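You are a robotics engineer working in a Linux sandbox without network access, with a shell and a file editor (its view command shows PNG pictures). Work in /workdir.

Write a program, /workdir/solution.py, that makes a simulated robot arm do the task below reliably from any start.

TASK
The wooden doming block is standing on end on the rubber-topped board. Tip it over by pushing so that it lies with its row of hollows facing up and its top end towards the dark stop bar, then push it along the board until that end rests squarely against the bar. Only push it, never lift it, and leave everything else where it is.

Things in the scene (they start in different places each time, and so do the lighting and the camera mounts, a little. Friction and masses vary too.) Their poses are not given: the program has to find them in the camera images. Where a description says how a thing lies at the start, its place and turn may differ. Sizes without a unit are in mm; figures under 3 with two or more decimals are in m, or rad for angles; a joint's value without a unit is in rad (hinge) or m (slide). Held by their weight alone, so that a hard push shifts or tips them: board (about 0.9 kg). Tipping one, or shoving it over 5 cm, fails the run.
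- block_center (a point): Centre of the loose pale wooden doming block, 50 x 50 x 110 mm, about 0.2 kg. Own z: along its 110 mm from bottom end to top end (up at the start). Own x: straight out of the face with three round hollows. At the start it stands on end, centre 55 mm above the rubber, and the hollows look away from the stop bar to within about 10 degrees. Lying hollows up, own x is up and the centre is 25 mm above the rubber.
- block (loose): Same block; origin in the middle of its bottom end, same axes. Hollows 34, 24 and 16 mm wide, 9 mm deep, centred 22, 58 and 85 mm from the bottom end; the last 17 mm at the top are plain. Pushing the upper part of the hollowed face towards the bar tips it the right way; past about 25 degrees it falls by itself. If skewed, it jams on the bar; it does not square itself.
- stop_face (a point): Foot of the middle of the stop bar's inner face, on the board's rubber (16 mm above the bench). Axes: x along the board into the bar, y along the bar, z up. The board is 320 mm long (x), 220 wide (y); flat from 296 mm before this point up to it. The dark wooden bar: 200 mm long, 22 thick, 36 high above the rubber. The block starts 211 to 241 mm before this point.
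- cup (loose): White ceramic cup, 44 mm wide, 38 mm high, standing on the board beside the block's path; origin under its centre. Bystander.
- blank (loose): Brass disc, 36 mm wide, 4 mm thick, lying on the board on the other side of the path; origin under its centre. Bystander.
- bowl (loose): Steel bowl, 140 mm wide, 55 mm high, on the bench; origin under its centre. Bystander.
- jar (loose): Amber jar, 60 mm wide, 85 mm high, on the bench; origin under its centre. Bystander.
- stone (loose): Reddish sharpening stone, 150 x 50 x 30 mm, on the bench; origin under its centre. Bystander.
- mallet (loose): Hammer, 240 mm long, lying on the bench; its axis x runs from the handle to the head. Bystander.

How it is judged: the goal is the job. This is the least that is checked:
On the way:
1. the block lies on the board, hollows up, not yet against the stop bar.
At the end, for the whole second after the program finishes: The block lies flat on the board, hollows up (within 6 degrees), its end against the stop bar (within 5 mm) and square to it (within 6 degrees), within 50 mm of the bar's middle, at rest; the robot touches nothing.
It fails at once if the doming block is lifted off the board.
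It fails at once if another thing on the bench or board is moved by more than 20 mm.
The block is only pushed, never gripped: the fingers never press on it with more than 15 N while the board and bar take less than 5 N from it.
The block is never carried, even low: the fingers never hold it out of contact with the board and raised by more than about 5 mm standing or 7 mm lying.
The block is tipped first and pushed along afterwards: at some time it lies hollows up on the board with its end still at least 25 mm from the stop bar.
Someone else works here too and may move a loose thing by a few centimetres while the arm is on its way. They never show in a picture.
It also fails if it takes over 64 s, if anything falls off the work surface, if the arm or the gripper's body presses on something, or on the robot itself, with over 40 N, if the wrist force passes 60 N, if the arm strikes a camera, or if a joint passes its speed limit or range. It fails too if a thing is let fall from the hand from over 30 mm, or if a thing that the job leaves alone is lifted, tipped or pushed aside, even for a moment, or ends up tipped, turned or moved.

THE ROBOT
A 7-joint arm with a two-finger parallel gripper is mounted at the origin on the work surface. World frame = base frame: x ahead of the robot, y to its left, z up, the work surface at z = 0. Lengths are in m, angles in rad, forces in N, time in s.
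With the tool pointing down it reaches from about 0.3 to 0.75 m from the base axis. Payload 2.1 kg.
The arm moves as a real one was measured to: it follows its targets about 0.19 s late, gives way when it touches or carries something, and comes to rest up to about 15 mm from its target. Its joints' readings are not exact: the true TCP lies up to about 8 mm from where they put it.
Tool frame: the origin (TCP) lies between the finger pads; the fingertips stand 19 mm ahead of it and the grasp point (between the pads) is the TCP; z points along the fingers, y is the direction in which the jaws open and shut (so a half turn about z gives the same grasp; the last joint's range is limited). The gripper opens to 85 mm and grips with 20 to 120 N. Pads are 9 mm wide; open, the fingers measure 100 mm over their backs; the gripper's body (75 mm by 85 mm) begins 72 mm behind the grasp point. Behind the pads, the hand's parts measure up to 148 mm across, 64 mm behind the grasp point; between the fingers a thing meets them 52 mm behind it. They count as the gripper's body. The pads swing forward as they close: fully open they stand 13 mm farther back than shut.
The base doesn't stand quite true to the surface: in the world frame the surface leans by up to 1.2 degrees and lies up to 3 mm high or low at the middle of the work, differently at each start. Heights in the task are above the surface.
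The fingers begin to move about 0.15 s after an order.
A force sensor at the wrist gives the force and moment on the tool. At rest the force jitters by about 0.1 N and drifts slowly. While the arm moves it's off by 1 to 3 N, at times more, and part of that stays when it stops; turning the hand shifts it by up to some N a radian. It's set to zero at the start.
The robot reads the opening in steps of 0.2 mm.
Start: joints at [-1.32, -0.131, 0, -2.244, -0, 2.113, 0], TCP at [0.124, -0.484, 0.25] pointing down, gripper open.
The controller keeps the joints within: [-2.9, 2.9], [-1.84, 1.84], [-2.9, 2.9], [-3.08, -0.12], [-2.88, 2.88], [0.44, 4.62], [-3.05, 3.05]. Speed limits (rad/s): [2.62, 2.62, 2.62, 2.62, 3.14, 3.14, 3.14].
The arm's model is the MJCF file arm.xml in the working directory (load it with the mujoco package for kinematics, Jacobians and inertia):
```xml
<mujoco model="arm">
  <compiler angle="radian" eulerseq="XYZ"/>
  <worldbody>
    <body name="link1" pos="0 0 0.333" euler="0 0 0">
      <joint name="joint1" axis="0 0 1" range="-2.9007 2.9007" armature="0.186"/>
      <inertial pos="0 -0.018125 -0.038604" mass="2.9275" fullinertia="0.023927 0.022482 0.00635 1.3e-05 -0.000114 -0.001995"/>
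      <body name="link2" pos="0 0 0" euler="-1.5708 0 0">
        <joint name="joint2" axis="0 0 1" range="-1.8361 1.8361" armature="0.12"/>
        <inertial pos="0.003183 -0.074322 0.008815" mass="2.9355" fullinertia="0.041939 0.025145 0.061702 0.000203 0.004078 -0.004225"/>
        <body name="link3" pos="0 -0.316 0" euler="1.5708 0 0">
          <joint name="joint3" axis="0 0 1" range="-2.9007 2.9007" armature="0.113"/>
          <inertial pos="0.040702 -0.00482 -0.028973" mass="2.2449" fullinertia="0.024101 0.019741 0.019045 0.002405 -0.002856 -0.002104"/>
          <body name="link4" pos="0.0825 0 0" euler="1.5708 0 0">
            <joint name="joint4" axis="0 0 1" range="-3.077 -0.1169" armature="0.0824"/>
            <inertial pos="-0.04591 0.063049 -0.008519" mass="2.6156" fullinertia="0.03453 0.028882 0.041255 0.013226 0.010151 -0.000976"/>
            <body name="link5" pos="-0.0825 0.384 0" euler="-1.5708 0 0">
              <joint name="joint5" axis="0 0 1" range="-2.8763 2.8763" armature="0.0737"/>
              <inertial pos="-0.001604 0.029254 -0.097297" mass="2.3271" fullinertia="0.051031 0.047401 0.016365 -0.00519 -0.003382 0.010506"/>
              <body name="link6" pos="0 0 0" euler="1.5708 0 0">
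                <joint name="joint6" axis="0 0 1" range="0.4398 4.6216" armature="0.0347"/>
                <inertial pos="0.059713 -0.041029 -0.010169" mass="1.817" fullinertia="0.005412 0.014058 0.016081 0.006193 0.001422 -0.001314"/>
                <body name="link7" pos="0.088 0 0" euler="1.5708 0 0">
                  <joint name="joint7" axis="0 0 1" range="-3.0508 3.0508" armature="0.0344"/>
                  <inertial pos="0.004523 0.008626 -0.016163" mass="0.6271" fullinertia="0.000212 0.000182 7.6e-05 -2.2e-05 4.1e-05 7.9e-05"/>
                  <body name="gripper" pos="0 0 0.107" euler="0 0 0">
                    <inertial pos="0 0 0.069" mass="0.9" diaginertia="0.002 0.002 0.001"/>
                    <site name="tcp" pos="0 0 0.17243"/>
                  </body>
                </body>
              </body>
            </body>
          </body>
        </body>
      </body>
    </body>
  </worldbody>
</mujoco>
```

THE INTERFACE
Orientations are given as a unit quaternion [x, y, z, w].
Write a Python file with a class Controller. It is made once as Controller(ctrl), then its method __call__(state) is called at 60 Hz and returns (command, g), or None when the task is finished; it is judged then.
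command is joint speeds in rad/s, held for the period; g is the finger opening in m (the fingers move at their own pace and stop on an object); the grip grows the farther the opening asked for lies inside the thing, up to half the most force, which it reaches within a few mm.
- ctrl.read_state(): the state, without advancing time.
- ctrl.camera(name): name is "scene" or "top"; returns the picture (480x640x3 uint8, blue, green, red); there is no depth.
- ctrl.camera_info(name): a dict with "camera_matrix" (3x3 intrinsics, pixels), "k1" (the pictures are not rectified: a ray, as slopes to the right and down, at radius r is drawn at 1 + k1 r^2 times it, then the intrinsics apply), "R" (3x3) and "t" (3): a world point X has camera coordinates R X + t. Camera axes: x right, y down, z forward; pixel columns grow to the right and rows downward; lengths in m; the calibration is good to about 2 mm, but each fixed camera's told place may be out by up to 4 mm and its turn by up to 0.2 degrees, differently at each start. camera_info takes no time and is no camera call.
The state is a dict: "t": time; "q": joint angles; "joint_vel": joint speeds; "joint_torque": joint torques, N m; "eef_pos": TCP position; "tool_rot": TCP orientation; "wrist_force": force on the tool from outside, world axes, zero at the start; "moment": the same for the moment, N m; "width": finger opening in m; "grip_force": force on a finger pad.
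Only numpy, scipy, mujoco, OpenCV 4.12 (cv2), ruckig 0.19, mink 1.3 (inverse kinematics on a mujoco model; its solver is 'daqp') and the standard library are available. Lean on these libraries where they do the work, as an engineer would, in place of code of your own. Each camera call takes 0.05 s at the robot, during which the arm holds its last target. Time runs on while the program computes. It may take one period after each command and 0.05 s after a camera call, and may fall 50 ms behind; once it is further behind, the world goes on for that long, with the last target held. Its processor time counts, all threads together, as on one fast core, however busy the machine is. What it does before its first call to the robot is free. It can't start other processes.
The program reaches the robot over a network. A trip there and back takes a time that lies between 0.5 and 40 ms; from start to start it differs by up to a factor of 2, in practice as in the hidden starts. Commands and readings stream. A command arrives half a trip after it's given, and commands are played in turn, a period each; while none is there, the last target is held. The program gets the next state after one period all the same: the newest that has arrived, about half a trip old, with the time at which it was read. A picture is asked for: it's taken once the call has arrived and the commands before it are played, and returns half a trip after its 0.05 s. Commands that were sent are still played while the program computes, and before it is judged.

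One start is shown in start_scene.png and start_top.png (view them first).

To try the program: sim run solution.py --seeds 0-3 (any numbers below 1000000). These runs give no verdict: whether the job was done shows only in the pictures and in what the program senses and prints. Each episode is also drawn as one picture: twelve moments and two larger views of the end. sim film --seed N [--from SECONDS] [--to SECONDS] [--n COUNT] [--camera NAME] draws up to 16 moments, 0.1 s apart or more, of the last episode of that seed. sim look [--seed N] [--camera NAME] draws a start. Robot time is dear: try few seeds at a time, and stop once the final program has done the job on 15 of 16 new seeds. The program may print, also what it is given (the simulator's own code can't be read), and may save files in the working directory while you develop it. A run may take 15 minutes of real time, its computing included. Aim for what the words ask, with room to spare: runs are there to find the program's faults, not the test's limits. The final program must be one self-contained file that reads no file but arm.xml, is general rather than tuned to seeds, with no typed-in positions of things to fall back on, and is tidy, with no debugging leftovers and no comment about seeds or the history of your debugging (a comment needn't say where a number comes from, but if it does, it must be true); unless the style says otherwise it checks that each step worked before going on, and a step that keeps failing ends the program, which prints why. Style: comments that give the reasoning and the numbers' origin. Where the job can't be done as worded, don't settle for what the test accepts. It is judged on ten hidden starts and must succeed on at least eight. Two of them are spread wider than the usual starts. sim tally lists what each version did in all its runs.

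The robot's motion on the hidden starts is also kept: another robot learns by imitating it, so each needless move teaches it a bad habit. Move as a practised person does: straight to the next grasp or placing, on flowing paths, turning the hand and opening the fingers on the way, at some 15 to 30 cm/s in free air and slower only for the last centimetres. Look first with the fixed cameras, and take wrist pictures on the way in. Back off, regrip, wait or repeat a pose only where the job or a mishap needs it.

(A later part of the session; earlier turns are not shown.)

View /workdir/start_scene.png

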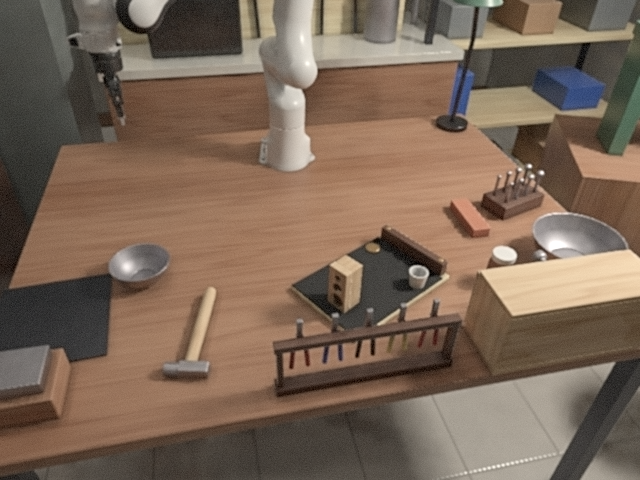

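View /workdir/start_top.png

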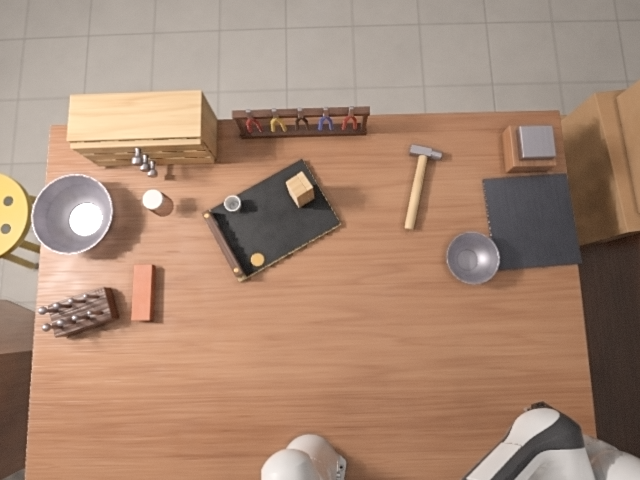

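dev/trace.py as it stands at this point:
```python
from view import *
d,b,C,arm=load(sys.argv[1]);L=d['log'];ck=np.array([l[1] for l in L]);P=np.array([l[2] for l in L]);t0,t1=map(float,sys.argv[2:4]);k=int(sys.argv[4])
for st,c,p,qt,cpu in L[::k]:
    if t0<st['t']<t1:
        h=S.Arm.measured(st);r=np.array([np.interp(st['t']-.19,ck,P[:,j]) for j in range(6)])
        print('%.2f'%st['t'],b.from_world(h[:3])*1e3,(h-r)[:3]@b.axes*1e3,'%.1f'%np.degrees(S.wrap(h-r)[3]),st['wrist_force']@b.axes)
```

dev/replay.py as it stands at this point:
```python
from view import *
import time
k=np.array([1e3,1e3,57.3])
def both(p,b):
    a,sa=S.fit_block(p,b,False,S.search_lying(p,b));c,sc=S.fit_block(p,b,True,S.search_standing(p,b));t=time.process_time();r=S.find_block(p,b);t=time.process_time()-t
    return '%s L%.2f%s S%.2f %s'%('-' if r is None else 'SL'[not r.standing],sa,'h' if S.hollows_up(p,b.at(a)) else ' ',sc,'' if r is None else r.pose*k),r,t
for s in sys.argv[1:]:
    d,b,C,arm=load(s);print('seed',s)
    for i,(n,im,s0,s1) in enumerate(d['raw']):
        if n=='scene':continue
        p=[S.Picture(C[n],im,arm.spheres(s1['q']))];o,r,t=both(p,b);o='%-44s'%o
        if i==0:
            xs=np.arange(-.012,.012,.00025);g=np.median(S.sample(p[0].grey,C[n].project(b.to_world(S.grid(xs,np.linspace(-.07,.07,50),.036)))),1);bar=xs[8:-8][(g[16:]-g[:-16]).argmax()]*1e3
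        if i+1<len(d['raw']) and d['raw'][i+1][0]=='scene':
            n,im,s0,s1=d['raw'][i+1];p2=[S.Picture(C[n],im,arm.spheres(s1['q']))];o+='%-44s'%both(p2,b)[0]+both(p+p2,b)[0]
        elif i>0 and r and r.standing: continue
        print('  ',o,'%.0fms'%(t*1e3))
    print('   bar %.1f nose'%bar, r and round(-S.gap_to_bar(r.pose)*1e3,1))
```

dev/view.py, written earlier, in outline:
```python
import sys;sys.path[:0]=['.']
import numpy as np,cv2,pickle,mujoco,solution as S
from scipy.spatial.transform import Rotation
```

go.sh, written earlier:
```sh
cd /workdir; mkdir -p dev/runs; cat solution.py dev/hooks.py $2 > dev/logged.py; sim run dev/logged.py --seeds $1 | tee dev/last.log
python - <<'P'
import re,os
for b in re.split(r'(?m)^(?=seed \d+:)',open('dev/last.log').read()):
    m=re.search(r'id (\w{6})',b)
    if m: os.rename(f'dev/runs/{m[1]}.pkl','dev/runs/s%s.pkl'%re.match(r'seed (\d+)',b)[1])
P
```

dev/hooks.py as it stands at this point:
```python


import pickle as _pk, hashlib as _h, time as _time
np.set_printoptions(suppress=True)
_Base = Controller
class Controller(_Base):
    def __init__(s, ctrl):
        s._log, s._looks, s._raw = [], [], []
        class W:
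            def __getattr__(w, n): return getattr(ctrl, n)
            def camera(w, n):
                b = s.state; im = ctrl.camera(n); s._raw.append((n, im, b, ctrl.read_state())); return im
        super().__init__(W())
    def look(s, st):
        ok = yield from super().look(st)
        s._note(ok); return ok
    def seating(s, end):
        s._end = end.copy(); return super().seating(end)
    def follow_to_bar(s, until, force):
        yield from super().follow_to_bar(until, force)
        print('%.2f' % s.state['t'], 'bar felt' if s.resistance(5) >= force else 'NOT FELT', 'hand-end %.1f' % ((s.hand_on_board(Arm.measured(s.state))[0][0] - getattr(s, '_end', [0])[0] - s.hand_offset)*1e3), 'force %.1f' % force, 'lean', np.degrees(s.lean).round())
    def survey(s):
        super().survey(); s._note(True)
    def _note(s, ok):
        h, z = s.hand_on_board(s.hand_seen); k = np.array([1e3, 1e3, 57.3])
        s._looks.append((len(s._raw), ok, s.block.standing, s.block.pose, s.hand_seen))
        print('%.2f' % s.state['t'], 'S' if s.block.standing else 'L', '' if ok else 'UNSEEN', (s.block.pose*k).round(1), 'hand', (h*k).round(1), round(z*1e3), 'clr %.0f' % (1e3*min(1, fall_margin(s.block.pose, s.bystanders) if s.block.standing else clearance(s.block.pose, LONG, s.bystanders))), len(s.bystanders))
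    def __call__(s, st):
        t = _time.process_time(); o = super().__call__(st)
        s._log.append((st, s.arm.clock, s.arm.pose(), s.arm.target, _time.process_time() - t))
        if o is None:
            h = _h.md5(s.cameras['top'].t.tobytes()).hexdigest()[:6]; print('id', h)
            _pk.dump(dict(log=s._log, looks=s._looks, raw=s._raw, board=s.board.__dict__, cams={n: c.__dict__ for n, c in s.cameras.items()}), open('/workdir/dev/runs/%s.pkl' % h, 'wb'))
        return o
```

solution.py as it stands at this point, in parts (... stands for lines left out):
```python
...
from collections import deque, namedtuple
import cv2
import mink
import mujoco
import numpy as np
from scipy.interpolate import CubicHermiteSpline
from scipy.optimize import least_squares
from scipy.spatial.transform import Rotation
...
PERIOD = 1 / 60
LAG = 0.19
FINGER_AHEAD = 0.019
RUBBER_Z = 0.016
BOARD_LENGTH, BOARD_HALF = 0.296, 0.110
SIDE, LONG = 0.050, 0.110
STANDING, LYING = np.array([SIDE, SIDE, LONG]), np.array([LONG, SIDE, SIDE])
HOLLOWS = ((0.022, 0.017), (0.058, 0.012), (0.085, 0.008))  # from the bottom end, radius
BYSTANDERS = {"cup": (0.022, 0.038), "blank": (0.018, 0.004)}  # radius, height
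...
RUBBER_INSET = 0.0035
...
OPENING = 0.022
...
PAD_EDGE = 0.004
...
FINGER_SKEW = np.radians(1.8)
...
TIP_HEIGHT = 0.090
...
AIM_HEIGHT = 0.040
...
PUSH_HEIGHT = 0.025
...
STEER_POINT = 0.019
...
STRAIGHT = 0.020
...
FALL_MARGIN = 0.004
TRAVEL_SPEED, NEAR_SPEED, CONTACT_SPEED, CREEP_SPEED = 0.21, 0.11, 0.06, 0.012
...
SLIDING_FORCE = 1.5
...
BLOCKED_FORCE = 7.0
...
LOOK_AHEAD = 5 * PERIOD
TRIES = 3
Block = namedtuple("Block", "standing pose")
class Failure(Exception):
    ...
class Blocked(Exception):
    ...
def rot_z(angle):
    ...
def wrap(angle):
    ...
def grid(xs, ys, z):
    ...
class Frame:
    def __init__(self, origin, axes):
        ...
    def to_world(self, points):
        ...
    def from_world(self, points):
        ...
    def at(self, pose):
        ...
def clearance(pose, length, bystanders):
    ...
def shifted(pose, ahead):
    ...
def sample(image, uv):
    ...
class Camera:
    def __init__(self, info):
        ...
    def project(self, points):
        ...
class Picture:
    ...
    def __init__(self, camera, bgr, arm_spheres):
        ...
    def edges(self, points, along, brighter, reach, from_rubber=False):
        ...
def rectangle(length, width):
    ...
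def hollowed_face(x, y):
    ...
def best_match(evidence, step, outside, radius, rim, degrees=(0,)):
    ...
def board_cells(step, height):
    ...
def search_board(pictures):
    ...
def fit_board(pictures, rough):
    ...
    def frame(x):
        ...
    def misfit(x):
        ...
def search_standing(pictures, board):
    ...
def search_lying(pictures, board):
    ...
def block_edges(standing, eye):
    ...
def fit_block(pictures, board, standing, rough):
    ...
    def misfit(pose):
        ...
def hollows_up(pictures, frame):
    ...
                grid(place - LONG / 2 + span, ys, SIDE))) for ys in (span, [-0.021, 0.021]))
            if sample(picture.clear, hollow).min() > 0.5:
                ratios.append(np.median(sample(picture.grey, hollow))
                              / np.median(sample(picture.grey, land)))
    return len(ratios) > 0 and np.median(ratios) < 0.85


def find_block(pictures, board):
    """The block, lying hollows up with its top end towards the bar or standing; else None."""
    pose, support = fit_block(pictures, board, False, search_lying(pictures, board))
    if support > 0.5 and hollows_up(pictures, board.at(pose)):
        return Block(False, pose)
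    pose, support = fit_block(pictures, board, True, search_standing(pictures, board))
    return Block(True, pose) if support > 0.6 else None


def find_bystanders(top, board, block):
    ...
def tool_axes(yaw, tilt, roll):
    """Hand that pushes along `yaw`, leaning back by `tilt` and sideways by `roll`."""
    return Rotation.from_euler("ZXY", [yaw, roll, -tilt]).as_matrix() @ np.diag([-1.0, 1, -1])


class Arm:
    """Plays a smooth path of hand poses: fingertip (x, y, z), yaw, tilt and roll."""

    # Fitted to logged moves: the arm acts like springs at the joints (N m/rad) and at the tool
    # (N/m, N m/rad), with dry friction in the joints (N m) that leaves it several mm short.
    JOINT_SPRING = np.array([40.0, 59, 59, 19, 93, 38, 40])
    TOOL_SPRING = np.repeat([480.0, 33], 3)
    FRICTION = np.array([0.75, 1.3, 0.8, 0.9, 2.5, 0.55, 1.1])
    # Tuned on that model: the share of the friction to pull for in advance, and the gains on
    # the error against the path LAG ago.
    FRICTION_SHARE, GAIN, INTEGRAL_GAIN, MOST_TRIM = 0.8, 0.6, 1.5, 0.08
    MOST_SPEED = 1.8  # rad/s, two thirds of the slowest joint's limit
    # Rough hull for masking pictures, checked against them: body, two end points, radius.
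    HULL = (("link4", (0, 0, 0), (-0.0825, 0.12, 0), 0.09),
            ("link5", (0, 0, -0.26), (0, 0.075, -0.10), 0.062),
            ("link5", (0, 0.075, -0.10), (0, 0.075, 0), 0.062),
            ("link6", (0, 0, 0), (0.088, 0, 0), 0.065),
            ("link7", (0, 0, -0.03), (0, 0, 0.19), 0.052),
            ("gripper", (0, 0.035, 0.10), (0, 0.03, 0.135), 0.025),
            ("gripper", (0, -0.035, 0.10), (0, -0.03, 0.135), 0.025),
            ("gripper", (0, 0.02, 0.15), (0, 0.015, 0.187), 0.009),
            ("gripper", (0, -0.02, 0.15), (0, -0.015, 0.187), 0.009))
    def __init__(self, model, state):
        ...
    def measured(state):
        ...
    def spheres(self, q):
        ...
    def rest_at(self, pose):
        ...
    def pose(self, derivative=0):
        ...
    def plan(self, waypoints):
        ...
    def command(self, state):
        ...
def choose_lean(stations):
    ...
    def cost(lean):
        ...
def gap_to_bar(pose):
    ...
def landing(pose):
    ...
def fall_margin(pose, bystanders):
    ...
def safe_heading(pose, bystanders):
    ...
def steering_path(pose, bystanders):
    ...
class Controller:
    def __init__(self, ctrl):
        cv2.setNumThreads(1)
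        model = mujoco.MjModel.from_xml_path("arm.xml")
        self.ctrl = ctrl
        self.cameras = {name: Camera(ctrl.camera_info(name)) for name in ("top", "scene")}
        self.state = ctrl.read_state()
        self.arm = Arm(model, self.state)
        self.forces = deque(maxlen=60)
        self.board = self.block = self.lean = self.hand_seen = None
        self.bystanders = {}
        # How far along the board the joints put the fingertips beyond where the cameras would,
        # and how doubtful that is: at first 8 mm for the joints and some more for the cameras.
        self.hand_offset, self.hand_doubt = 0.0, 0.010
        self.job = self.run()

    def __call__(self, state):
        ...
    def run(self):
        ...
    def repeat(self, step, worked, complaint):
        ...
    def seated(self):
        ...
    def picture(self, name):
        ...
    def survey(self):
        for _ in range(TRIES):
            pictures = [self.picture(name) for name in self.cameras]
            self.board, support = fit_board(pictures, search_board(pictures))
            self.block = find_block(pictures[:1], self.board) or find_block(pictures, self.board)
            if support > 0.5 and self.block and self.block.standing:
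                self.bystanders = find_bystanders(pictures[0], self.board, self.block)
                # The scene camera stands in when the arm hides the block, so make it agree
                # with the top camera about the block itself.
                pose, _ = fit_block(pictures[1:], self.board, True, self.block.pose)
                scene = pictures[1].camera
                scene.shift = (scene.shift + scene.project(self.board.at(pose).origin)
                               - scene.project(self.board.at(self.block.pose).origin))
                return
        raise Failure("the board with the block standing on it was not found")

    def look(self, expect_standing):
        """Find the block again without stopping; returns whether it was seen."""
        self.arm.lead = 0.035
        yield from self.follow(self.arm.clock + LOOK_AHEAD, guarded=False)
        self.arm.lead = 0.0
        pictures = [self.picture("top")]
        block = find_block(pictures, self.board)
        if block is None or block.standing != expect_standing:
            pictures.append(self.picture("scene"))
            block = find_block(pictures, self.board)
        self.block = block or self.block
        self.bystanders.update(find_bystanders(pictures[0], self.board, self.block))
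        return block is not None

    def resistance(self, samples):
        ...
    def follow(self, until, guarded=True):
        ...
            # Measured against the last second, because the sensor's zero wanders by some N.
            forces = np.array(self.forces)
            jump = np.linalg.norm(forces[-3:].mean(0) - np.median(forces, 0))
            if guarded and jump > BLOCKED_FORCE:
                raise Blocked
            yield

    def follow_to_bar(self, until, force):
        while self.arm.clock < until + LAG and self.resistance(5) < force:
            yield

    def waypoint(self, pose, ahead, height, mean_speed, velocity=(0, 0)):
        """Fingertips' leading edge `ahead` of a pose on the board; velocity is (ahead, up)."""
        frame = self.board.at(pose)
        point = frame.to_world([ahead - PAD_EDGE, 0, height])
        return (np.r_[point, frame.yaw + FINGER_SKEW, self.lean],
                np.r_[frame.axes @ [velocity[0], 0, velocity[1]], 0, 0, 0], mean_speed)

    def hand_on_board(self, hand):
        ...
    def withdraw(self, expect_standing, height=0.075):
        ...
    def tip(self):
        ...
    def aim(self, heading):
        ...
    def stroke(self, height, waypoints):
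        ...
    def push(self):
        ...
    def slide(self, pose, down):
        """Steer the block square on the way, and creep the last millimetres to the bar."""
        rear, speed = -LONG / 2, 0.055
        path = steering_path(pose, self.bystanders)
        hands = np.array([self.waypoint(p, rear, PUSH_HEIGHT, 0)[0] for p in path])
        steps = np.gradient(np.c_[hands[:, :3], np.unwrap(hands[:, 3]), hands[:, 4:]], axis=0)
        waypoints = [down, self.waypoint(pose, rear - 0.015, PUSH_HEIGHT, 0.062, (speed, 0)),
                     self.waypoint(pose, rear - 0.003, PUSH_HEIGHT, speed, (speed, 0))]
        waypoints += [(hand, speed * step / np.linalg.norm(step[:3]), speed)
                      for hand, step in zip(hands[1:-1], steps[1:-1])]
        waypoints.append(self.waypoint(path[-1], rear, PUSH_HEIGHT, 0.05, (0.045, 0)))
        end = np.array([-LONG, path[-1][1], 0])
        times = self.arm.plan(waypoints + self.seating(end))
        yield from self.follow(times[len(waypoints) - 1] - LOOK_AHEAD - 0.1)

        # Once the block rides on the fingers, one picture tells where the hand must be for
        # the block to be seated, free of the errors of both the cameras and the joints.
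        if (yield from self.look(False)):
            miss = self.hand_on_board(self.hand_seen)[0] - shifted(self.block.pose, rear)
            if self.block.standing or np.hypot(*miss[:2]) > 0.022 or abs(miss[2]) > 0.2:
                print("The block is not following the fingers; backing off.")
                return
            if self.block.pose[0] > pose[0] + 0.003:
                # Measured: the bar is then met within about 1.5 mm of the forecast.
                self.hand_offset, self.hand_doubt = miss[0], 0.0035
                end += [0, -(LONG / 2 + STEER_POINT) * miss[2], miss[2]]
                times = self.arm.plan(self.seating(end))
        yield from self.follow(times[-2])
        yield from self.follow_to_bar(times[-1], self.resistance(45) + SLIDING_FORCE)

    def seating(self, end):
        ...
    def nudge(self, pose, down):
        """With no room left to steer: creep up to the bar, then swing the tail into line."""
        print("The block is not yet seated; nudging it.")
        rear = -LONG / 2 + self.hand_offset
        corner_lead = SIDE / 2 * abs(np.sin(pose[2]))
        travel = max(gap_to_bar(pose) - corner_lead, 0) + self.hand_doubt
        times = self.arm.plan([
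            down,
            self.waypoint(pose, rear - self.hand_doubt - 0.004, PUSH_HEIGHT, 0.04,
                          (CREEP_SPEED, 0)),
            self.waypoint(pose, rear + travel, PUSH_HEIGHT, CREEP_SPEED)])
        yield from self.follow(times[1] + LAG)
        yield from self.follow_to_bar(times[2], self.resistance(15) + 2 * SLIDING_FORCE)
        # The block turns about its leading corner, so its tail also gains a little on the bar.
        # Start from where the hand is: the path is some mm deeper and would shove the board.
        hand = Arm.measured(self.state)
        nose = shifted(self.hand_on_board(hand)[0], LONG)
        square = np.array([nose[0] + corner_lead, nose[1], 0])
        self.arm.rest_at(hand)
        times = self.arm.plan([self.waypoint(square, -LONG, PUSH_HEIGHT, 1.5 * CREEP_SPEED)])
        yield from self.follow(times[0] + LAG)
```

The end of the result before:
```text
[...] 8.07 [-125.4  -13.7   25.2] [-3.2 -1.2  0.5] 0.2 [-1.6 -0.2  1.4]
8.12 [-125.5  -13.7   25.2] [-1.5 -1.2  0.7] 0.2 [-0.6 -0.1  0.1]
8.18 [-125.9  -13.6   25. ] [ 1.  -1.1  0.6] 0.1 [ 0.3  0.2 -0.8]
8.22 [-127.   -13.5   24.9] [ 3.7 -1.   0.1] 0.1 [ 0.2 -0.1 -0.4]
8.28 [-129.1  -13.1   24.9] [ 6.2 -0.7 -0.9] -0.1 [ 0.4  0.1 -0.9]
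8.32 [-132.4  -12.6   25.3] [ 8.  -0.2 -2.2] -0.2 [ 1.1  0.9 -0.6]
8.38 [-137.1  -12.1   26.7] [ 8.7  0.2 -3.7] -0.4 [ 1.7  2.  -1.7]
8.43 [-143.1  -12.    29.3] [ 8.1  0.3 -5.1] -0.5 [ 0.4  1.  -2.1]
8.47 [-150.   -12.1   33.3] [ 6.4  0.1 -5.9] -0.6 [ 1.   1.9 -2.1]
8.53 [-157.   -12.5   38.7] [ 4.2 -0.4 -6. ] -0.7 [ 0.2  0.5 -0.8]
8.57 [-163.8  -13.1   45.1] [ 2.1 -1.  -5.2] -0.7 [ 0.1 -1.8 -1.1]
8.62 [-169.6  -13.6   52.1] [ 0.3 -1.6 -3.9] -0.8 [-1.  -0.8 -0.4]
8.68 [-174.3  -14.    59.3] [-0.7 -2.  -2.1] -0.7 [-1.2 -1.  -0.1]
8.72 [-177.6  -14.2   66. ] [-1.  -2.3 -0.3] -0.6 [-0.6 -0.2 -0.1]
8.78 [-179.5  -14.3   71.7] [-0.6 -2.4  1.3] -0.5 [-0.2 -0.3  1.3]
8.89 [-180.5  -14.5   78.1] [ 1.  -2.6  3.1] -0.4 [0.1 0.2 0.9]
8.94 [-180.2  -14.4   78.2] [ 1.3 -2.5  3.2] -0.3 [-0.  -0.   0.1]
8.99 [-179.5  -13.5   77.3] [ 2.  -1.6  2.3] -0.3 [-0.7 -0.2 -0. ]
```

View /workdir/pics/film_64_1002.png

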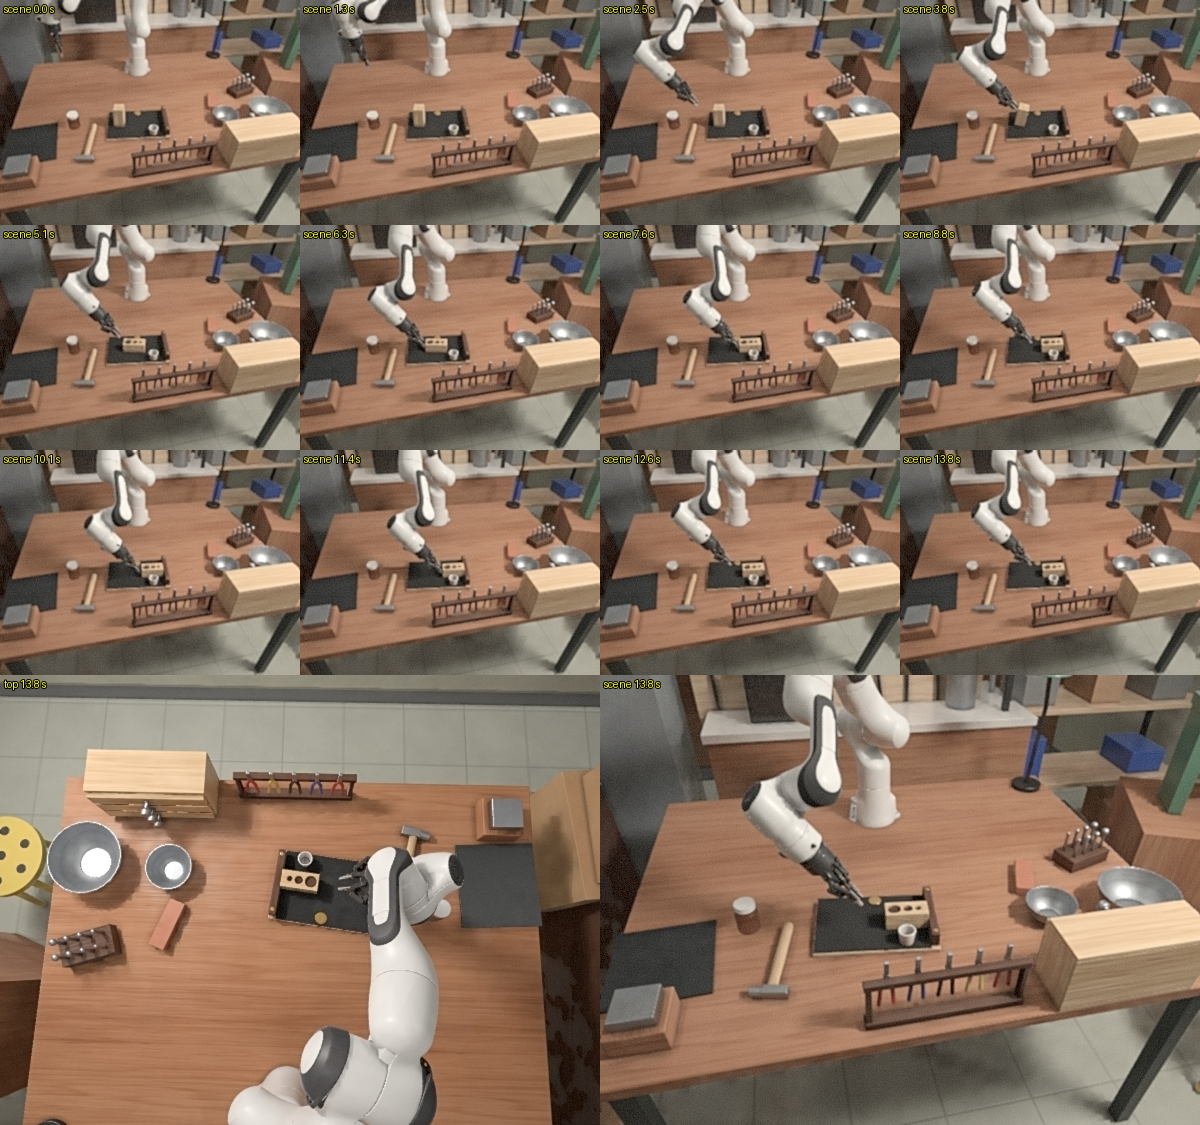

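```bash
cd /workdir; python - <<'E'
s=open('solution.py').read()
a=s.index("    def follow_to_bar");b=s.index("    def waypoint")
s=s[:a]+'''    def follow_to_bar(self, until, force, expected_x):
        """Creep on until the bar is felt, or the hand is past where it should have been."""
        # The arm gives way under the push, so it gets extra time to reach the path's end.
        while self.arm.clock < until + 3 * LAG:
            beyond = (self.hand_on_board(Arm.measured(self.state))[0][0]
                      - self.hand_offset - expected_x) / self.hand_doubt
            # A rise in force farther out is just the pads wedging the block on the rubber.
            if beyond > 0.7 or (beyond > -0.6 and self.resistance(5) > force):
                return
            yield

'''+s[b:]
s=s.replace("self.follow_to_bar(times[-1], self.resistance(45) + SLIDING_FORCE)","self.follow_to_bar(times[-1], self.resistance(45) + SLIDING_FORCE, end[0])")
s=s.replace("self.follow_to_bar(times[2], self.resistance(15) + 2 * SLIDING_FORCE)","self.follow_to_bar(times[2], self.resistance(15) + 2 * SLIDING_FORCE,\n                                      -LONG * np.cos(pose[2]) - corner_lead)")
s=s.replace("# and how doubtful that is: at first 8 mm for the joints and some more for the cameras.","# and how doubtful that is: at first 8 mm for the joints and some more for the cameras.")
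open('solution.py','w').write(s)
t=open('dev/hooks.py').read().replace("follow_to_bar(s, until, force)","follow_to_bar(s, until, force, x)").replace("follow_to_bar(until, force)","follow_to_bar(until, force, x)").replace("getattr(s, '_end', [0])[0]","x");open('dev/hooks.py','w').write(t)
E
bash dev/go.sh 1002,1001,1 | grep -v -e drawn -e ' S '; bash dev/go.sh 21 dev/inj_skew.py | grep -v -e drawn -e ' S '
```

```text
seed 1002: ran (10.82 s, 0.17 s of it while the program computed)
  peaks (forces smoothed over 0.04 s; joint_speed as a share of its limit): {'wrist_N': 5.35, 'joint_speed': 0.2}
  printed:
    4.97 L  [-154.    -7.    -6.4] hand [-215.7    0.5   -6.2] 96 clr 37 2
    7.34 L  [-84.1 -10.7  -0.5] hand [-143.3  -12.9   -1.2] 25 clr 22 2
    8.43 bar felt hand-end -2.0 force 3.3 lean [35.  0.]
    9.46 L  [-54.9 -10.6  -0.2] hand [-168.8  -14.4   -1.3] 74 clr 22 2
    Done: gap -0.1 mm, skew -0.2 degrees, -11 mm from the bar's middle.
    id 63cd5a
seed 1001: ran (11.37 s, 0.12 s of it while the program computed)
  peaks (forces smoothed over 0.04 s; joint_speed as a share of its limit): {'wrist_N': 4.41, 'joint_speed': 0.44}
  printed:
    4.91 L  [-157.8  -18.6   -6.8] hand [-217.1  -10.7   -7.1] 97 clr 14 2
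    7.36 L  [-85.  -21.8   0.4] hand [-146.8  -23.6    0.3] 26 clr 13 2
    9.04 NOT FELT hand-end 1.5 force 3.8 lean [30.  0.]
    10.07 L  [-53.1 -19.2   0.8] hand [-169.5  -25.3   -0.8] 73 clr 17 2
    Done: gap -1.9 mm, skew 0.8 degrees, -19 mm from the bar's middle.
    id 9f8401
seed 1: ran (11.81 s, 0.19 s of it while the program computed)
  peaks (forces smoothed over 0.04 s; joint_speed as a share of its limit): {'wrist_N': 3.31, 'joint_speed': 0.41}
  printed:
    6.06 L  [-151.7   -4.6    0.3] hand [-215.3   -1.    -1.9] 97 clr 31 2
    8.44 L UNSEEN [-151.7   -4.6    0.3] hand [-140.1   -4.     0.1] 24 clr 31 2
    9.46 bar felt hand-end -5.8 force 2.2 lean [20. -5.]
    10.50 L  [-42.3   2.2   0.1] hand [-166.8   -4.5   -0.6] 76 clr 37 2
    Done: gap -12.7 mm, skew 0.1 degrees, 2 mm from the bar's middle.
    id 457f4e
3 run
seed 21: ran (15.85 s, 0.18 s of it while the program computed)
  peaks (forces smoothed over 0.04 s; joint_speed as a share of its limit): {'wrist_N': 6.24, 'joint_speed': 0.22}
  printed:
    4.88 L  [-144.     4.3   -7.2] hand [-206.5    9.7   -7.2] 94 clr 46 2
    7.10 L  [-84.   -3.2  -1.6] hand [-143.6   -1.1   -1.5] 25 clr 29 2
    8.83 NOT FELT hand-end -5.7 force 1.8 lean [35.  0.]
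    9.87 L  [-59.8  -3.4   5.5] hand [-177.8  -29.4    9.3] 74 clr 30 2
    The block is not yet seated; nudging it.
    12.60 NOT FELT hand-end -0.2 force 2.8 lean [35.  0.]
    14.48 L  [-53.8  -2.2  -0.1] hand [-171.1   -0.4   -0.3] 74 clr 31 2
    Done: gap -1.2 mm, skew -0.1 degrees, -2 mm from the bar's middle.
    id 18cf50
1 run
```

```bash
cd /workdir; python dev/trace.py 1 6.8 10 5; python dev/replay.py 1; python - <<'E'
import sys;sys.path.insert(0,'dev')
from view import *
d,b,C,arm=load(1);T=[]
for n,im,s0,s1 in d['raw'][:2]+d['raw'][-6:]:
    c=C[n];p=S.Picture(c,im,arm.spheres(s1['q']));u=c.project(b.to_world([-.12,0,.03])).astype(int);K=3.3;px=lambda v:tuple(((v-u+70.5)*K).astype(int).tolist())
    t=cv2.resize(im[u[1]-70:u[1]+70,u[0]-70:u[0]+70],None,fx=K,fy=K,interpolation=cv2.INTER_CUBIC)
    cl=cv2.resize(p.clear[u[1]-70:u[1]+70,u[0]-70:u[0]+70],None,fx=K,fy=K)>.5
    cv2.drawContours(t,cv2.findContours((~cl).astype(np.uint8),cv2.RETR_LIST,cv2.CHAIN_APPROX_NONE)[0],-1,(0,0,255),1)
    for y in np.linspace(-.1,.1,21):cv2.circle(t,px(c.project(b.to_world([0,y,.036]))),1,(255,255,0),-1)
    h=S.Arm.measured(s1);A=S.tool_axes(*h[3:])
    for y in(-.0145,.0145):cv2.circle(t,px(c.project(h[:3]+A[:,1]*y)),2,(0,255,0),-1)
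    T.append(t)
cv2.imwrite('dev/z.png',np.vstack([np.hstack(T[:4]),np.hstack(T[4:])]))
E
```

View /workdir/dev/z.png

```text
6.81 [-232.7   -5.6   28.6] [-0.9 -0.7  1.6] -0.4 [ 0.  -0.6 -0.9]
6.89 [-229.9   -7.    25.8] [-2.8 -2.1  0.7] -0.2 [-0.9 -0.3 -0.5]
6.97 [-227.    -8.    23.1] [-4.4 -3.2 -1.9] -0.1 [-1.6 -0.4  1.1]
7.06 [-224.4   -8.4   22.4] [-6.5 -3.5 -2.6] -0.0 [-2.6 -0.7  0.6]
7.14 [-220.    -7.5   22.6] [-6.6 -2.6 -2.4] 0.1 [-0.9 -0.9 -0.8]
7.22 [-213.5   -6.5   22.6] [-4.7 -1.7 -2.4] 0.2 [-1.6 -0.1 -1.8]
7.31 [-206.8   -6.1   22.6] [-2.6 -1.3 -2.4] 0.3 [-1.1  0.1 -0.9]
7.39 [-201.    -5.9   22.7] [-1.4 -1.2 -2.3] 0.3 [-1.2  0.1 -1.3]
7.47 [-196.2   -5.8   22.8] [-1.1 -1.1 -2.2] 0.2 [-0.9 -0.6 -0.3]
7.56 [-191.9   -5.4   23. ] [-1.4 -0.8 -2. ] 0.2 [-1.2 -0.2 -1.4]
7.64 [-187.7   -5.1   23.3] [-1.8 -0.4 -1.7] 0.2 [-1.1 -0.  -1. ]
7.72 [-183.2   -4.8   23.5] [-1.9 -0.2 -1.5] 0.1 [-1.5 -0.6 -1. ]
7.81 [-178.4   -4.6   23.7] [-1.7 -0.  -1.3] 0.1 [-0.6 -0.4 -0.6]
7.89 [-173.3   -4.6   23.7] [-1.2 -0.  -1.3] 0.1 [-1.  -0.5 -1.4]
7.97 [-168.3   -4.6   23.7] [-0.8 -0.1 -1.3] 0.1 [-1.  -0.8 -0.9]
8.06 [-163.4   -4.6   23.7] [-0.5 -0.1 -1.3] 0.1 [ 0.3 -0.4 -1. ]
8.14 [-158.7   -4.5   23.8] [-0.3 -0.1 -1.2] 0.1 [-1.  -0.7 -0.8]
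8.22 [-154.2   -4.4   24. ] [-0.4  0.  -1. ] 0.1 [-0.7 -0.2 -1.3]
8.31 [-149.7   -4.2   24.1] [-0.5  0.2 -0.9] 0.1 [-0.3 -0.3 -0.8]
8.57 [-136.9   -3.4   24.4] [-1.7  0.9 -0.6] 0.1 [-0.7 -0.7 -1.3]
8.66 [-135.2   -3.3   24.7] [-3.7  1.  -0.3] 0.1 [-1.2 -0.2 -1.4]
8.74 [-132.    -3.4   24.6] [-3.9  0.9 -0.4] 0.0 [-2.2 -0.2 -0.6]
8.82 [-129.1   -3.7   24.8] [-3.6  0.6 -0.2] -0.0 [-3.6 -0.  -1.3]
8.91 [-126.5   -3.4   24.8] [-2.5  0.9 -0.2] 0.0 [-2.8  0.1 -2. ]
8.99 [-124.5   -3.1   24.8] [-1.6  1.2 -0.2] 0.0 [-2.8 -0.7 -1.6]
9.07 [-123.5   -3.    24.7] [-1.6  1.3 -0.3] 0.0 [-3.1 -0.5 -1.4]
9.16 [-123.1   -2.9   24.7] [-2.2  1.3 -0.3] 0.0 [-3.3 -0.7 -1.2]
9.24 [-122.7   -2.9   24.7] [-3.   1.4 -0.3] 0.0 [-3.3 -0.7 -1.2]
9.32 [-122.    -2.9   24.7] [-3.3  1.4 -0.3] 0.0 [-3.3 -0.4 -1. ]
9.41 [-120.8   -2.9   24.7] [-3.2  1.4 -0.3] 0.0 [-3.2 -0.5 -1.1]
9.49 [-119.1   -3.    24.7] [-2.6  1.3 -0.3] 0.1 [-3.  -0.5 -1.5]
9.57 [-117.5   -3.    24.7] [-2.1  1.3 -0.3] 0.1 [-2.6 -0.4 -0.6]
9.66 [-117.    -3.3   24.7] [-2.6  1.  -0.3] 0.2 [-2.6  0.1 -0.9]
9.74 [-117.    -3.3   24.8] [-1.5  1.   0.1] 0.2 [-1.9 -0.3 -1. ]
9.82 [-117.4   -3.3   25.1] [2.4 1.  0.7] 0.2 [ 0.2 -0.5 -0.5]
9.91 [-119.4   -3.5   26.9] [7.3 0.8 1.6] 0.1 [ 0.8 -0.4 -1. ]
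9.99 [-125.4   -3.8   30.6] [9.8 0.5 2.3] -0.0 [ 1.  -0.7 -1.5]
seed 1
   S L0.26  S0.95 [-233.1   -3.    -1.6]       S L0.22  S0.89 [-251.8    1.7   -0.9]       - L0.21  S0.52  30ms
   L L0.70h S0.72 [-151.7   -4.6    0.3]        18ms
   - L0.65  S0.55                              - L0.54  S0.14                              - L0.28  S0.30  29ms
   L L1.00h S0.47 [-42.3   2.2   0.1]           18ms
   bar -3.2 nose 12.7
```

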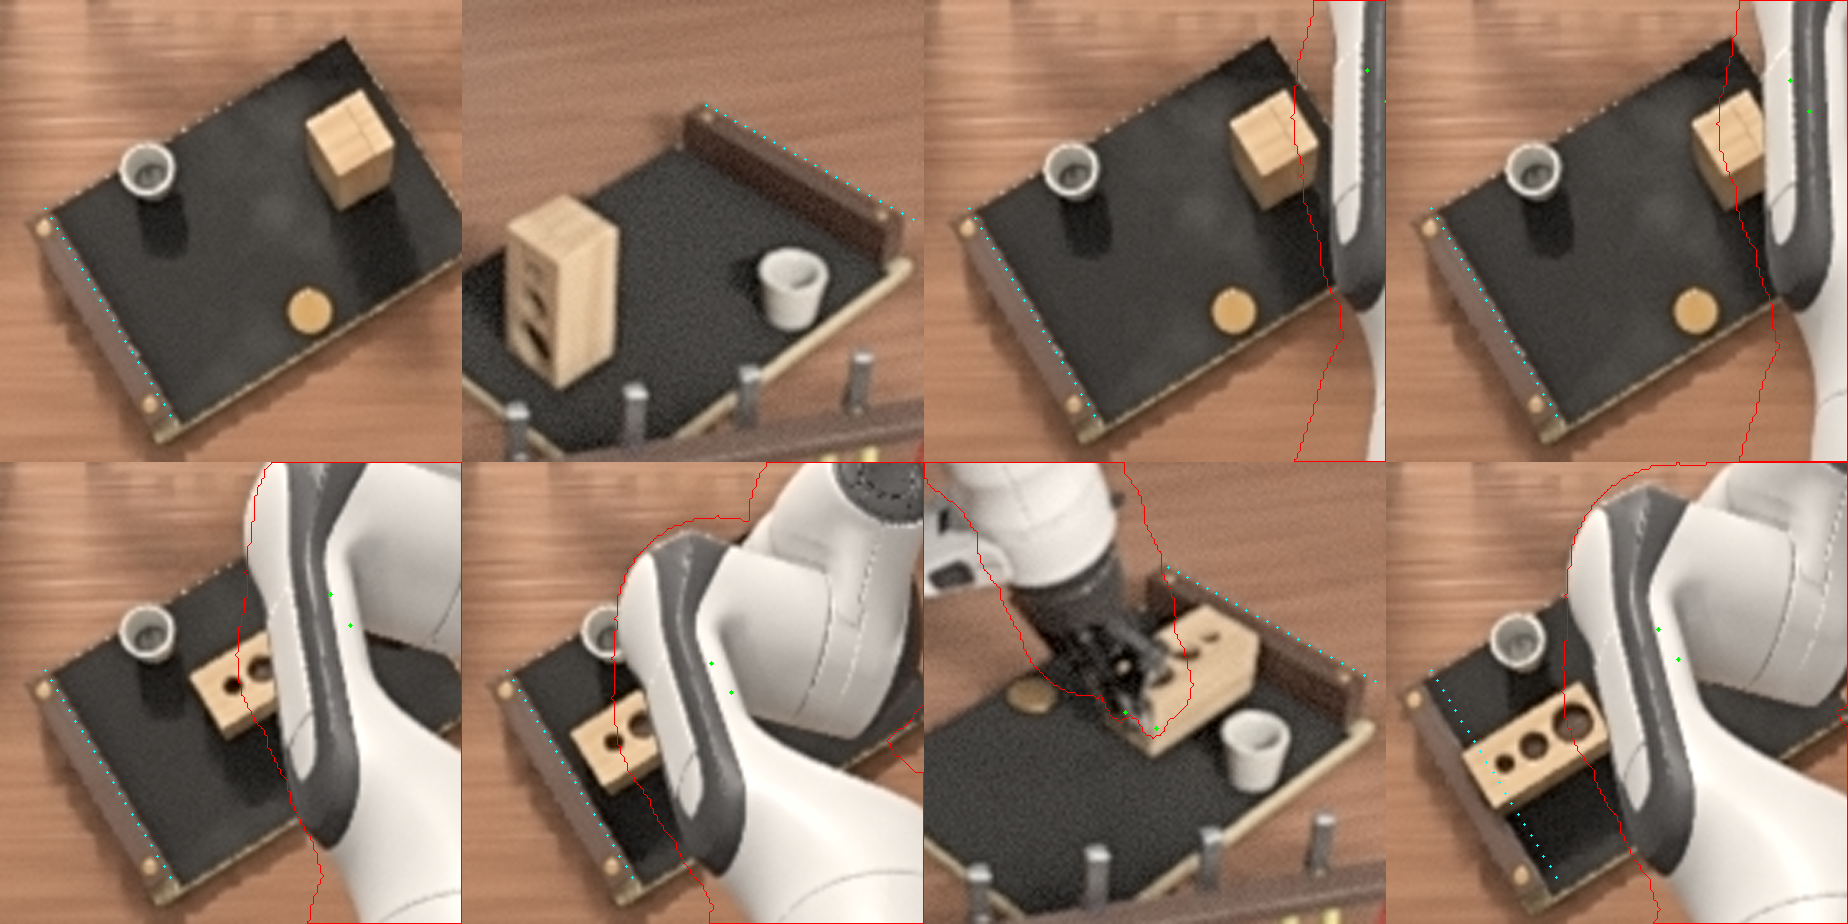

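```bash
cd /workdir; cat > dev/sh.py <<'E'
from view import *
for s in list(range(24))+[1001,1002]:
    d,b0,C,arm=load(s)
    for c in C.values():c.shift=np.zeros(2)
    P=[S.Picture(C[n],im,arm.spheres(s1['q'])) for n,im,s0,s1 in d['raw'][:2]];b,su=S.fit_board(P,S.search_board(P));r=S.find_block(P[:1],b)
    p,sup=S.fit_block(P[1:],b,True,r.pose);c=C['scene']
    print(s,'%.2f'%su,C['top'].shift,c.shift,(p-r.pose)*[1e3,1e3,57.3],'%.2f'%sup,c.project(b.at(p).origin)-c.project(b.at(r.pose).origin), np.degrees(Rotation.from_matrix(b.axes).as_euler('ZYX')))
E
python dev/sh.py; grep -n 'from_euler' solution.py
```

```text
0 0.84 [-0.4 -0.7] [-1.  -3.6] [ 1.6  1.4 -2. ] 0.80 [ 0.8 -0.2] [56.8 -0.3  0.3]
1 0.72 [1.6 0.3] [ 0.8 -0.3] [  3.6  -4.9 -16.2] 0.25 [2.7 0.3] [120.9  -0.3   0.3]
2 0.83 [ 0.1 -0.4] [ 0.1 -0.8] [ 1.6  1.2 -1.2] 0.89 [ 0.8 -0.2] [62.  -0.8  0.2]
3 0.89 [0.3 0.3] [0.1 1. ] [1.6 1.7 1.6] 0.94 [ 0.5 -0.6] [95.7 -0.2 -0.3]
4 0.81 [-0.1 -0.2] [-0.2 -0.8] [ 0.8  2.4 -0.8] 0.82 [ 0.7 -0.5] [61.2  0.3  0.2]
5 0.89 [-0.1 -0.4] [-0.4 -0.8] [-0.8  2.5 -3.4] 0.94 [-0.3 -0.6] [75.1 -1.   0.3]
6 0.88 [0.3 0.6] [0.5 0.2] [-1.   2.5  3.1] 0.80 [-0.5 -0.6] [81.6 -0.1  0.3]
7 0.87 [ 0.5 -0.4] [ 0.5 -1. ] [ 1.6  4.6 -3.3] 0.84 [ 0.8 -1. ] [71.3 -0.9  0.3]
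8 0.92 [-0.   1.2] [0.2 1.6] [2.2 1.8 0.8] 0.91 [ 0.3 -0.7] [109.6  -0.1   0.3]
9 0.93 [ 0.6 -0.2] [ 0.4 -1.1] [-1.4  1.9  1.5] 0.87 [-0.8 -0.3] [109.   -0.    0.5]
10 0.83 [0.5 0.6] [0.6 0.3] [ 0.6  3.  -2.1] 0.85 [ 0.6 -0.7] [65.7 -0.3  0.4]
11 0.84 [-1.   0.5] [-0.8  1. ] [ 1.6  1.7 -1.8] 0.78 [ 0.8 -0.2] [57.8  0.1 -0.1]
12 0.88 [-1.1  0.4] [-0.4  1.1] [ 1.7  2.5 -1.9] 0.91 [ 0.9 -0.6] [67.8  0.1 -0.3]
13 0.90 [ 0.  -0.1] [-0.2 -0.2] [-2.   3.7 -2.4] 0.87 [-0.6 -0.8] [73.5 -0.2  0.2]
14 0.88 [-0.6  0.3] [-0.3  1.1] [2.9 1.9 0.1] 0.90 [ 0.5 -0.9] [114.8   0.3  -0. ]
15 0.86 [-0.3  0.4] [-0.2  1. ] [-0.1  2.8 -3.5] 0.86 [ 0.3 -0.6] [58.7 -0.7  0.2]
16 0.90 [1.6 0.9] [1.8 0.8] [ 0.6  2.8 -6. ] 0.92 [ 0.1 -0.6] [79.4  0.2  0.2]
17 0.83 [-1.4  0.9] [-0.5  1.3] [ 0.8  3.1 -3.2] 0.96 [ 0.4 -0.9] [81.  -1.1  0.1]
18 0.90 [0.1 0.2] [0.2 0.7] [ 1.3  1.9 -3.1] 0.87 [ 0.7 -0.3] [61.3 -0.5 -0.2]
19 0.83 [-0.6 -0.9] [-1.3 -1.2] [ 1.7  1.4 -1.1] 0.86 [ 0.8 -0.2] [60.  -0.4  0.1]
20 0.92 [-0.   0.5] [0.  1.1] [0.8 2.7 1. ] 0.94 [ 0.  -0.8] [91.5  0.6 -0.1]
21 0.85 [-0.6 -0.3] [-1.3 -0.6] [-0.5  3.6 -0.6] 0.89 [ 0.2 -0.9] [61.7  0.6  0.4]
22 0.88 [1.4 0.3] [ 1.2 -0.1] [-0.4  3.1  1.3] 0.78 [-0.5 -0.7] [100.4   0.1   0.4]
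23 0.88 [ 0.6 -0.4] [ 0.5 -0.6] [ 1.5  3.6 -0.3] 0.91 [ 1.  -0.7] [63.2  0.1 -0.1]
1001 0.88 [1.7 0.1] [ 0.8 -0.5] [-1.3  2.3  2.2] 0.90 [-0.9 -0.3] [114.5  -0.7   0.3]
1002 0.91 [ 1.5 -0.3] [ 0.7 -0.7] [ 0.1  2.8 -2.8] 0.95 [ 0.1 -0.7] [82.4  0.5  0.2]
271:        return Frame(x[:3], Rotation.from_euler("zyx", x[3:6]).as_matrix())
415:    return Rotation.from_euler("ZXY", [yaw, roll, -tilt]).as_matrix() @ np.diag([-1.0, 1, -1])
```

```bash
cd /workdir; python - <<'E'
s=open('solution.py').read()
a=s.index("                # The scene camera stands in");b=s.index("    def look(self")
s=s[:a]+'''                self.align_on_block(pictures[1])
                return
        raise Failure("the board with the block standing on it was not found")

    def align_on_block(self, scene):
        """The scene camera stands in when the arm hides the block, so make it agree about it."""
        starts = (self.block.pose, search_standing([scene], self.board))
        pose, support = max((fit_block([scene], self.board, True, start) for start in starts),
                            key=lambda fit: fit[1])
        if support > 0.7 and np.hypot(*(pose - self.block.pose)[:2]) < 0.02:
            seen, known = (scene.camera.project(self.board.at(p).origin)
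                           for p in (pose, self.block.pose))
            scene.camera.shift = scene.camera.shift + seen - known

'''+s[b:]
s=s.replace('(0, 0.075, -0.10)','(0, 0.062, -0.10)')
s=s.replace('''def find_block(pictures, board):
    """The block, lying hollows up with its top end towards the bar or standing; else None."""
''','''def find_block(pictures, board, tipped=False):
    """The block, lying hollows up with its top end towards the bar or standing; else None.

    Once it has been seen `tipped`, its hollows need not be in view again: sliding can't roll it.
    """
''')
s=s.replace('''    if support > 0.5 and hollows_up(pictures, board.at(pose)):
        return Block(False, pose)
''','''    if support > 0.5 and (tipped or hollows_up(pictures, board.at(pose))):
        return Block(False, pose)
''')
s=s.replace('''        block = find_block(pictures, self.board)
        if block is None or''','''        tipped = not self.block.standing
        block = find_block(pictures, self.board, tipped)
        if block is None or''').replace('''            block = find_block(pictures, self.board)
''','''            block = find_block(pictures, self.board, tipped)
''')
s=s.replace('''            beyond = (self.hand_on_board(Arm.measured(self.state))[0][0]
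                      - self.hand_offset - expected_x) / self.hand_doubt
            # A rise in force farther out is just the pads wedging the block on the rubber.
            if beyond > 0.7 or (beyond > -0.6 and self.resistance(5) > force):
''','''            beyond = (self.hand_on_board(Arm.measured(self.state))[0][0]
                      - self.hand_offset - expected_x)
            # A rise in force farther out is just the pads wedging the block on the rubber.
            felt = beyond > 0.0015 - self.hand_doubt and self.resistance(5) > force
            if felt or beyond > self.hand_doubt - 0.001:
''')
s=s.replace("self.hand_offset, self.hand_doubt = 0.0, 0.010","self.hand_offset, self.hand_doubt = 0.0, 0.015").replace("at first 8 mm for the joints and some more for the cameras.","at first 8 mm for the joints and 7 for the cameras.")
s=s.replace('''                end += [0, -(LONG / 2 + STEER_POINT) * miss[2], miss[2]]
''','''                if abs(miss[2]) > np.radians(1.5):  # less may be the error of a half-hidden view
                    end += [0, -(LONG / 2 + STEER_POINT) * miss[2], miss[2]]
''')
s=s.replace('''        yield from self.follow(times[-2])
        yield from self.follow_to_bar(times[-1], self.resistance(45) + SLIDING_FORCE, end[0])
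''','''        sliding = self.resistance(40)
        yield from self.follow(times[-2])
        yield from self.follow_to_bar(times[-1], max(sliding, self.resistance(45)) + SLIDING_FORCE,
                                      end[0])
''') if False else s
open('solution.py','w').write(s)
E
awk 'length>100' solution.py; python - <<'E'
import sys;sys.path.insert(0,'dev')
from view import *
bad=0
for s in list(range(24))+[1001,1002]:
    d,b0,C,arm=load(s)
    for c in C.values():c.shift=np.zeros(2)
    P=[S.Picture(C[n],im,arm.spheres(s1['q'])) for n,im,s0,s1 in d['raw'][:2]]
    k=S.Controller.__new__(S.Controller);k.board,su=S.fit_board(P,S.search_board(P));k.block=S.find_block(P[:1],k.board);s0=C['scene'].shift.copy();k.align_on_block(P[1])
    print(s,C['scene'].shift-s0,end='; ')
E
bash dev/go.sh 1,14,22,9 | grep -v -e drawn -e ' id '
```

```text
0 [ 0.8 -0.2]; 1 [-4.8  3.2]; 2 [ 0.8 -0.2]; 3 [ 0.5 -0.6]; 4 [ 0.7 -0.5]; 5 [-0.3 -0.6]; 6 [-0.5 -0.6]; 7 [ 0.8 -1. ]; 8 [ 0.3 -0.7]; 9 [-0.8 -0.3]; 10 [ 0.6 -0.7]; 11 [ 0.8 -0.2]; 12 [ 0.9 -0.6]; 13 [-0.6 -0.8]; 14 [ 0.5 -0.9]; 15 [ 0.3 -0.6]; 16 [ 0.1 -0.6]; 17 [ 0.4 -0.9]; 18 [ 0.7 -0.3]; 19 [ 0.8 -0.2]; 20 [ 0.  -0.8]; 21 [ 0.2 -0.9]; 22 [-0.5 -0.7]; 23 [ 1.  -0.7]; 1001 [-0.9 -0.3]; 1002 [ 0.1 -0.7]; seed 1: ran (11.43 s, 0.19 s of it while the program computed)
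  peaks (forces smoothed over 0.04 s; joint_speed as a share of its limit): {'wrist_N': 2.98, 'joint_speed': 0.41}
  printed:
    0.13 S  [-233.1   -3.    -1.6] hand [-313.6  705.5  -18.3] 213 clr 29 2
    3.06 S  [-233.1   -3.    -1.6] hand [-355.9  119.5   -4.7] 130 clr 29 2
    3.77 S  [-233.    -3.1   -1.8] hand [-323.1    4.2   -2. ] 95 clr 29 2
    4.15 S  [-232.8   -3.3   -0.7] hand [-296.2   -8.2   -1.9] 86 clr 31 2
    6.06 L  [-151.9   -4.2    0.2] hand [-215.3   -1.    -1.9] 97 clr 32 2
    8.38 L  [-73.2   0.3   1.3] hand [-144.1   -3.8    0.1] 24 clr 35 2
    9.04 bar felt hand-end -1.4 force 2.4 lean [20. -5.]
    10.07 L  [-56.3   2.1   0.2] hand [-180.1   -3.6   -0.6] 76 clr 37 2
    Done: gap 1.3 mm, skew 0.2 degrees, 2 mm from the bar's middle.
seed 14: ran (11.52 s, 0.14 s of it while the program computed)
  peaks (forces smoothed over 0.04 s; joint_speed as a share of its limit): {'wrist_N': 3.0, 'joint_speed': 0.34}
  printed:
    0.12 S  [-221.6    1.3    3.7] hand [-437.4  616.9  -12.2] 213 clr 27 2
    2.73 S  [-221.6    1.4    3.5] hand [-366.7  113.7    0.4] 133 clr 28 2
    3.43 S  [-221.5    1.4    3.5] hand [-310.8    0.6    3.6] 98 clr 30 2
    3.82 S  [-221.6    1.3    3.6] hand [-282.9   -8.8    3.5] 86 clr 30 2
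    5.72 L  [-143.7    5.5    3.5] hand [-204.1    3.6    3.3] 96 clr 30 2
    7.91 L  [-80.8  12.2   2. ] hand [-143.6    7.6    0.9] 24 clr 29 2
    9.18 bar felt hand-end 0.3 force 2.2 lean [35.  0.]
    10.21 L  [-56.1  14.5   0.8] hand [-171.8    6.1   -0.6] 73 clr 27 2
    Done: gap 1.1 mm, skew 0.8 degrees, 15 mm from the bar's middle.
seed 22: ran (10.92 s, 0.17 s of it while the program computed)
  peaks (forces smoothed over 0.04 s; joint_speed as a share of its limit): {'wrist_N': 2.95, 'joint_speed': 0.43}
  printed:
    0.12 S  [-227.1   14.5    4.9] hand [-400.1  473.5    2.1] 211 clr 11 2
    1.95 S  [-227.2   14.5    4.7] hand [-364.   154.5    4. ] 144 clr 11 2
    2.66 S  [-227.2   14.5    4.8] hand [-316.9   14.4    4.9] 96 clr 11 2
    3.04 S  [-227.2   14.6    4.9] hand [-291.3    2.2    4.9] 85 clr 11 2
    4.94 L  [-148.3   22.5    4.7] hand [-209.    17.2    4.5] 97 clr 10 2
    7.22 L  [-81.8  28.2  -0.2] hand [-143.7   25.2   -0.1] 24 clr 9 2
    8.53 bar felt hand-end 0.3 force 2.4 lean [35.  0.]
    9.56 L  [-54.6  28.9  -0.4] hand [-171.3   22.8   -0.4] 74 clr 7 2
    Done: gap -0.4 mm, skew -0.4 degrees, 29 mm from the bar's middle.
seed 9: ran (11.03 s, 0.14 s of it while the program computed)
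  peaks (forces smoothed over 0.04 s; joint_speed as a share of its limit): {'wrist_N': 2.91, 'joint_speed': 0.43}
  printed:
    0.12 S  [-217.9   11.2    6.9] hand [-337.   502.8   -6.4] 211 clr 18 2
    2.09 S  [-218.1   11.1    6.8] hand [-338.5  143.1    2.8] 141 clr 18 2
    2.79 S  [-218.2   11.     6.8] hand [-306.1    6.5    6.7] 96 clr 18 2
    3.17 S  [-218.2   11.     6.9] hand [-283.5   -2.6    6.6] 86 clr 18 2
    5.08 L  [-140.6   21.7    7.3] hand [-199.    14.5    6.6] 97 clr 24 2
    7.22 L  [-81.7  30.8   0.2] hand [-143.4   27.8    0.2] 24 clr 37 2
    8.69 bar felt hand-end 0.7 force 2.6 lean [30.  0.]
    9.72 L  [-53.9  32.1   0.5] hand [-170.    25.2   -0.6] 75 clr 62 2
    Done: gap -1.1 mm, skew 0.5 degrees, 32 mm from the bar's middle.
4 run
```

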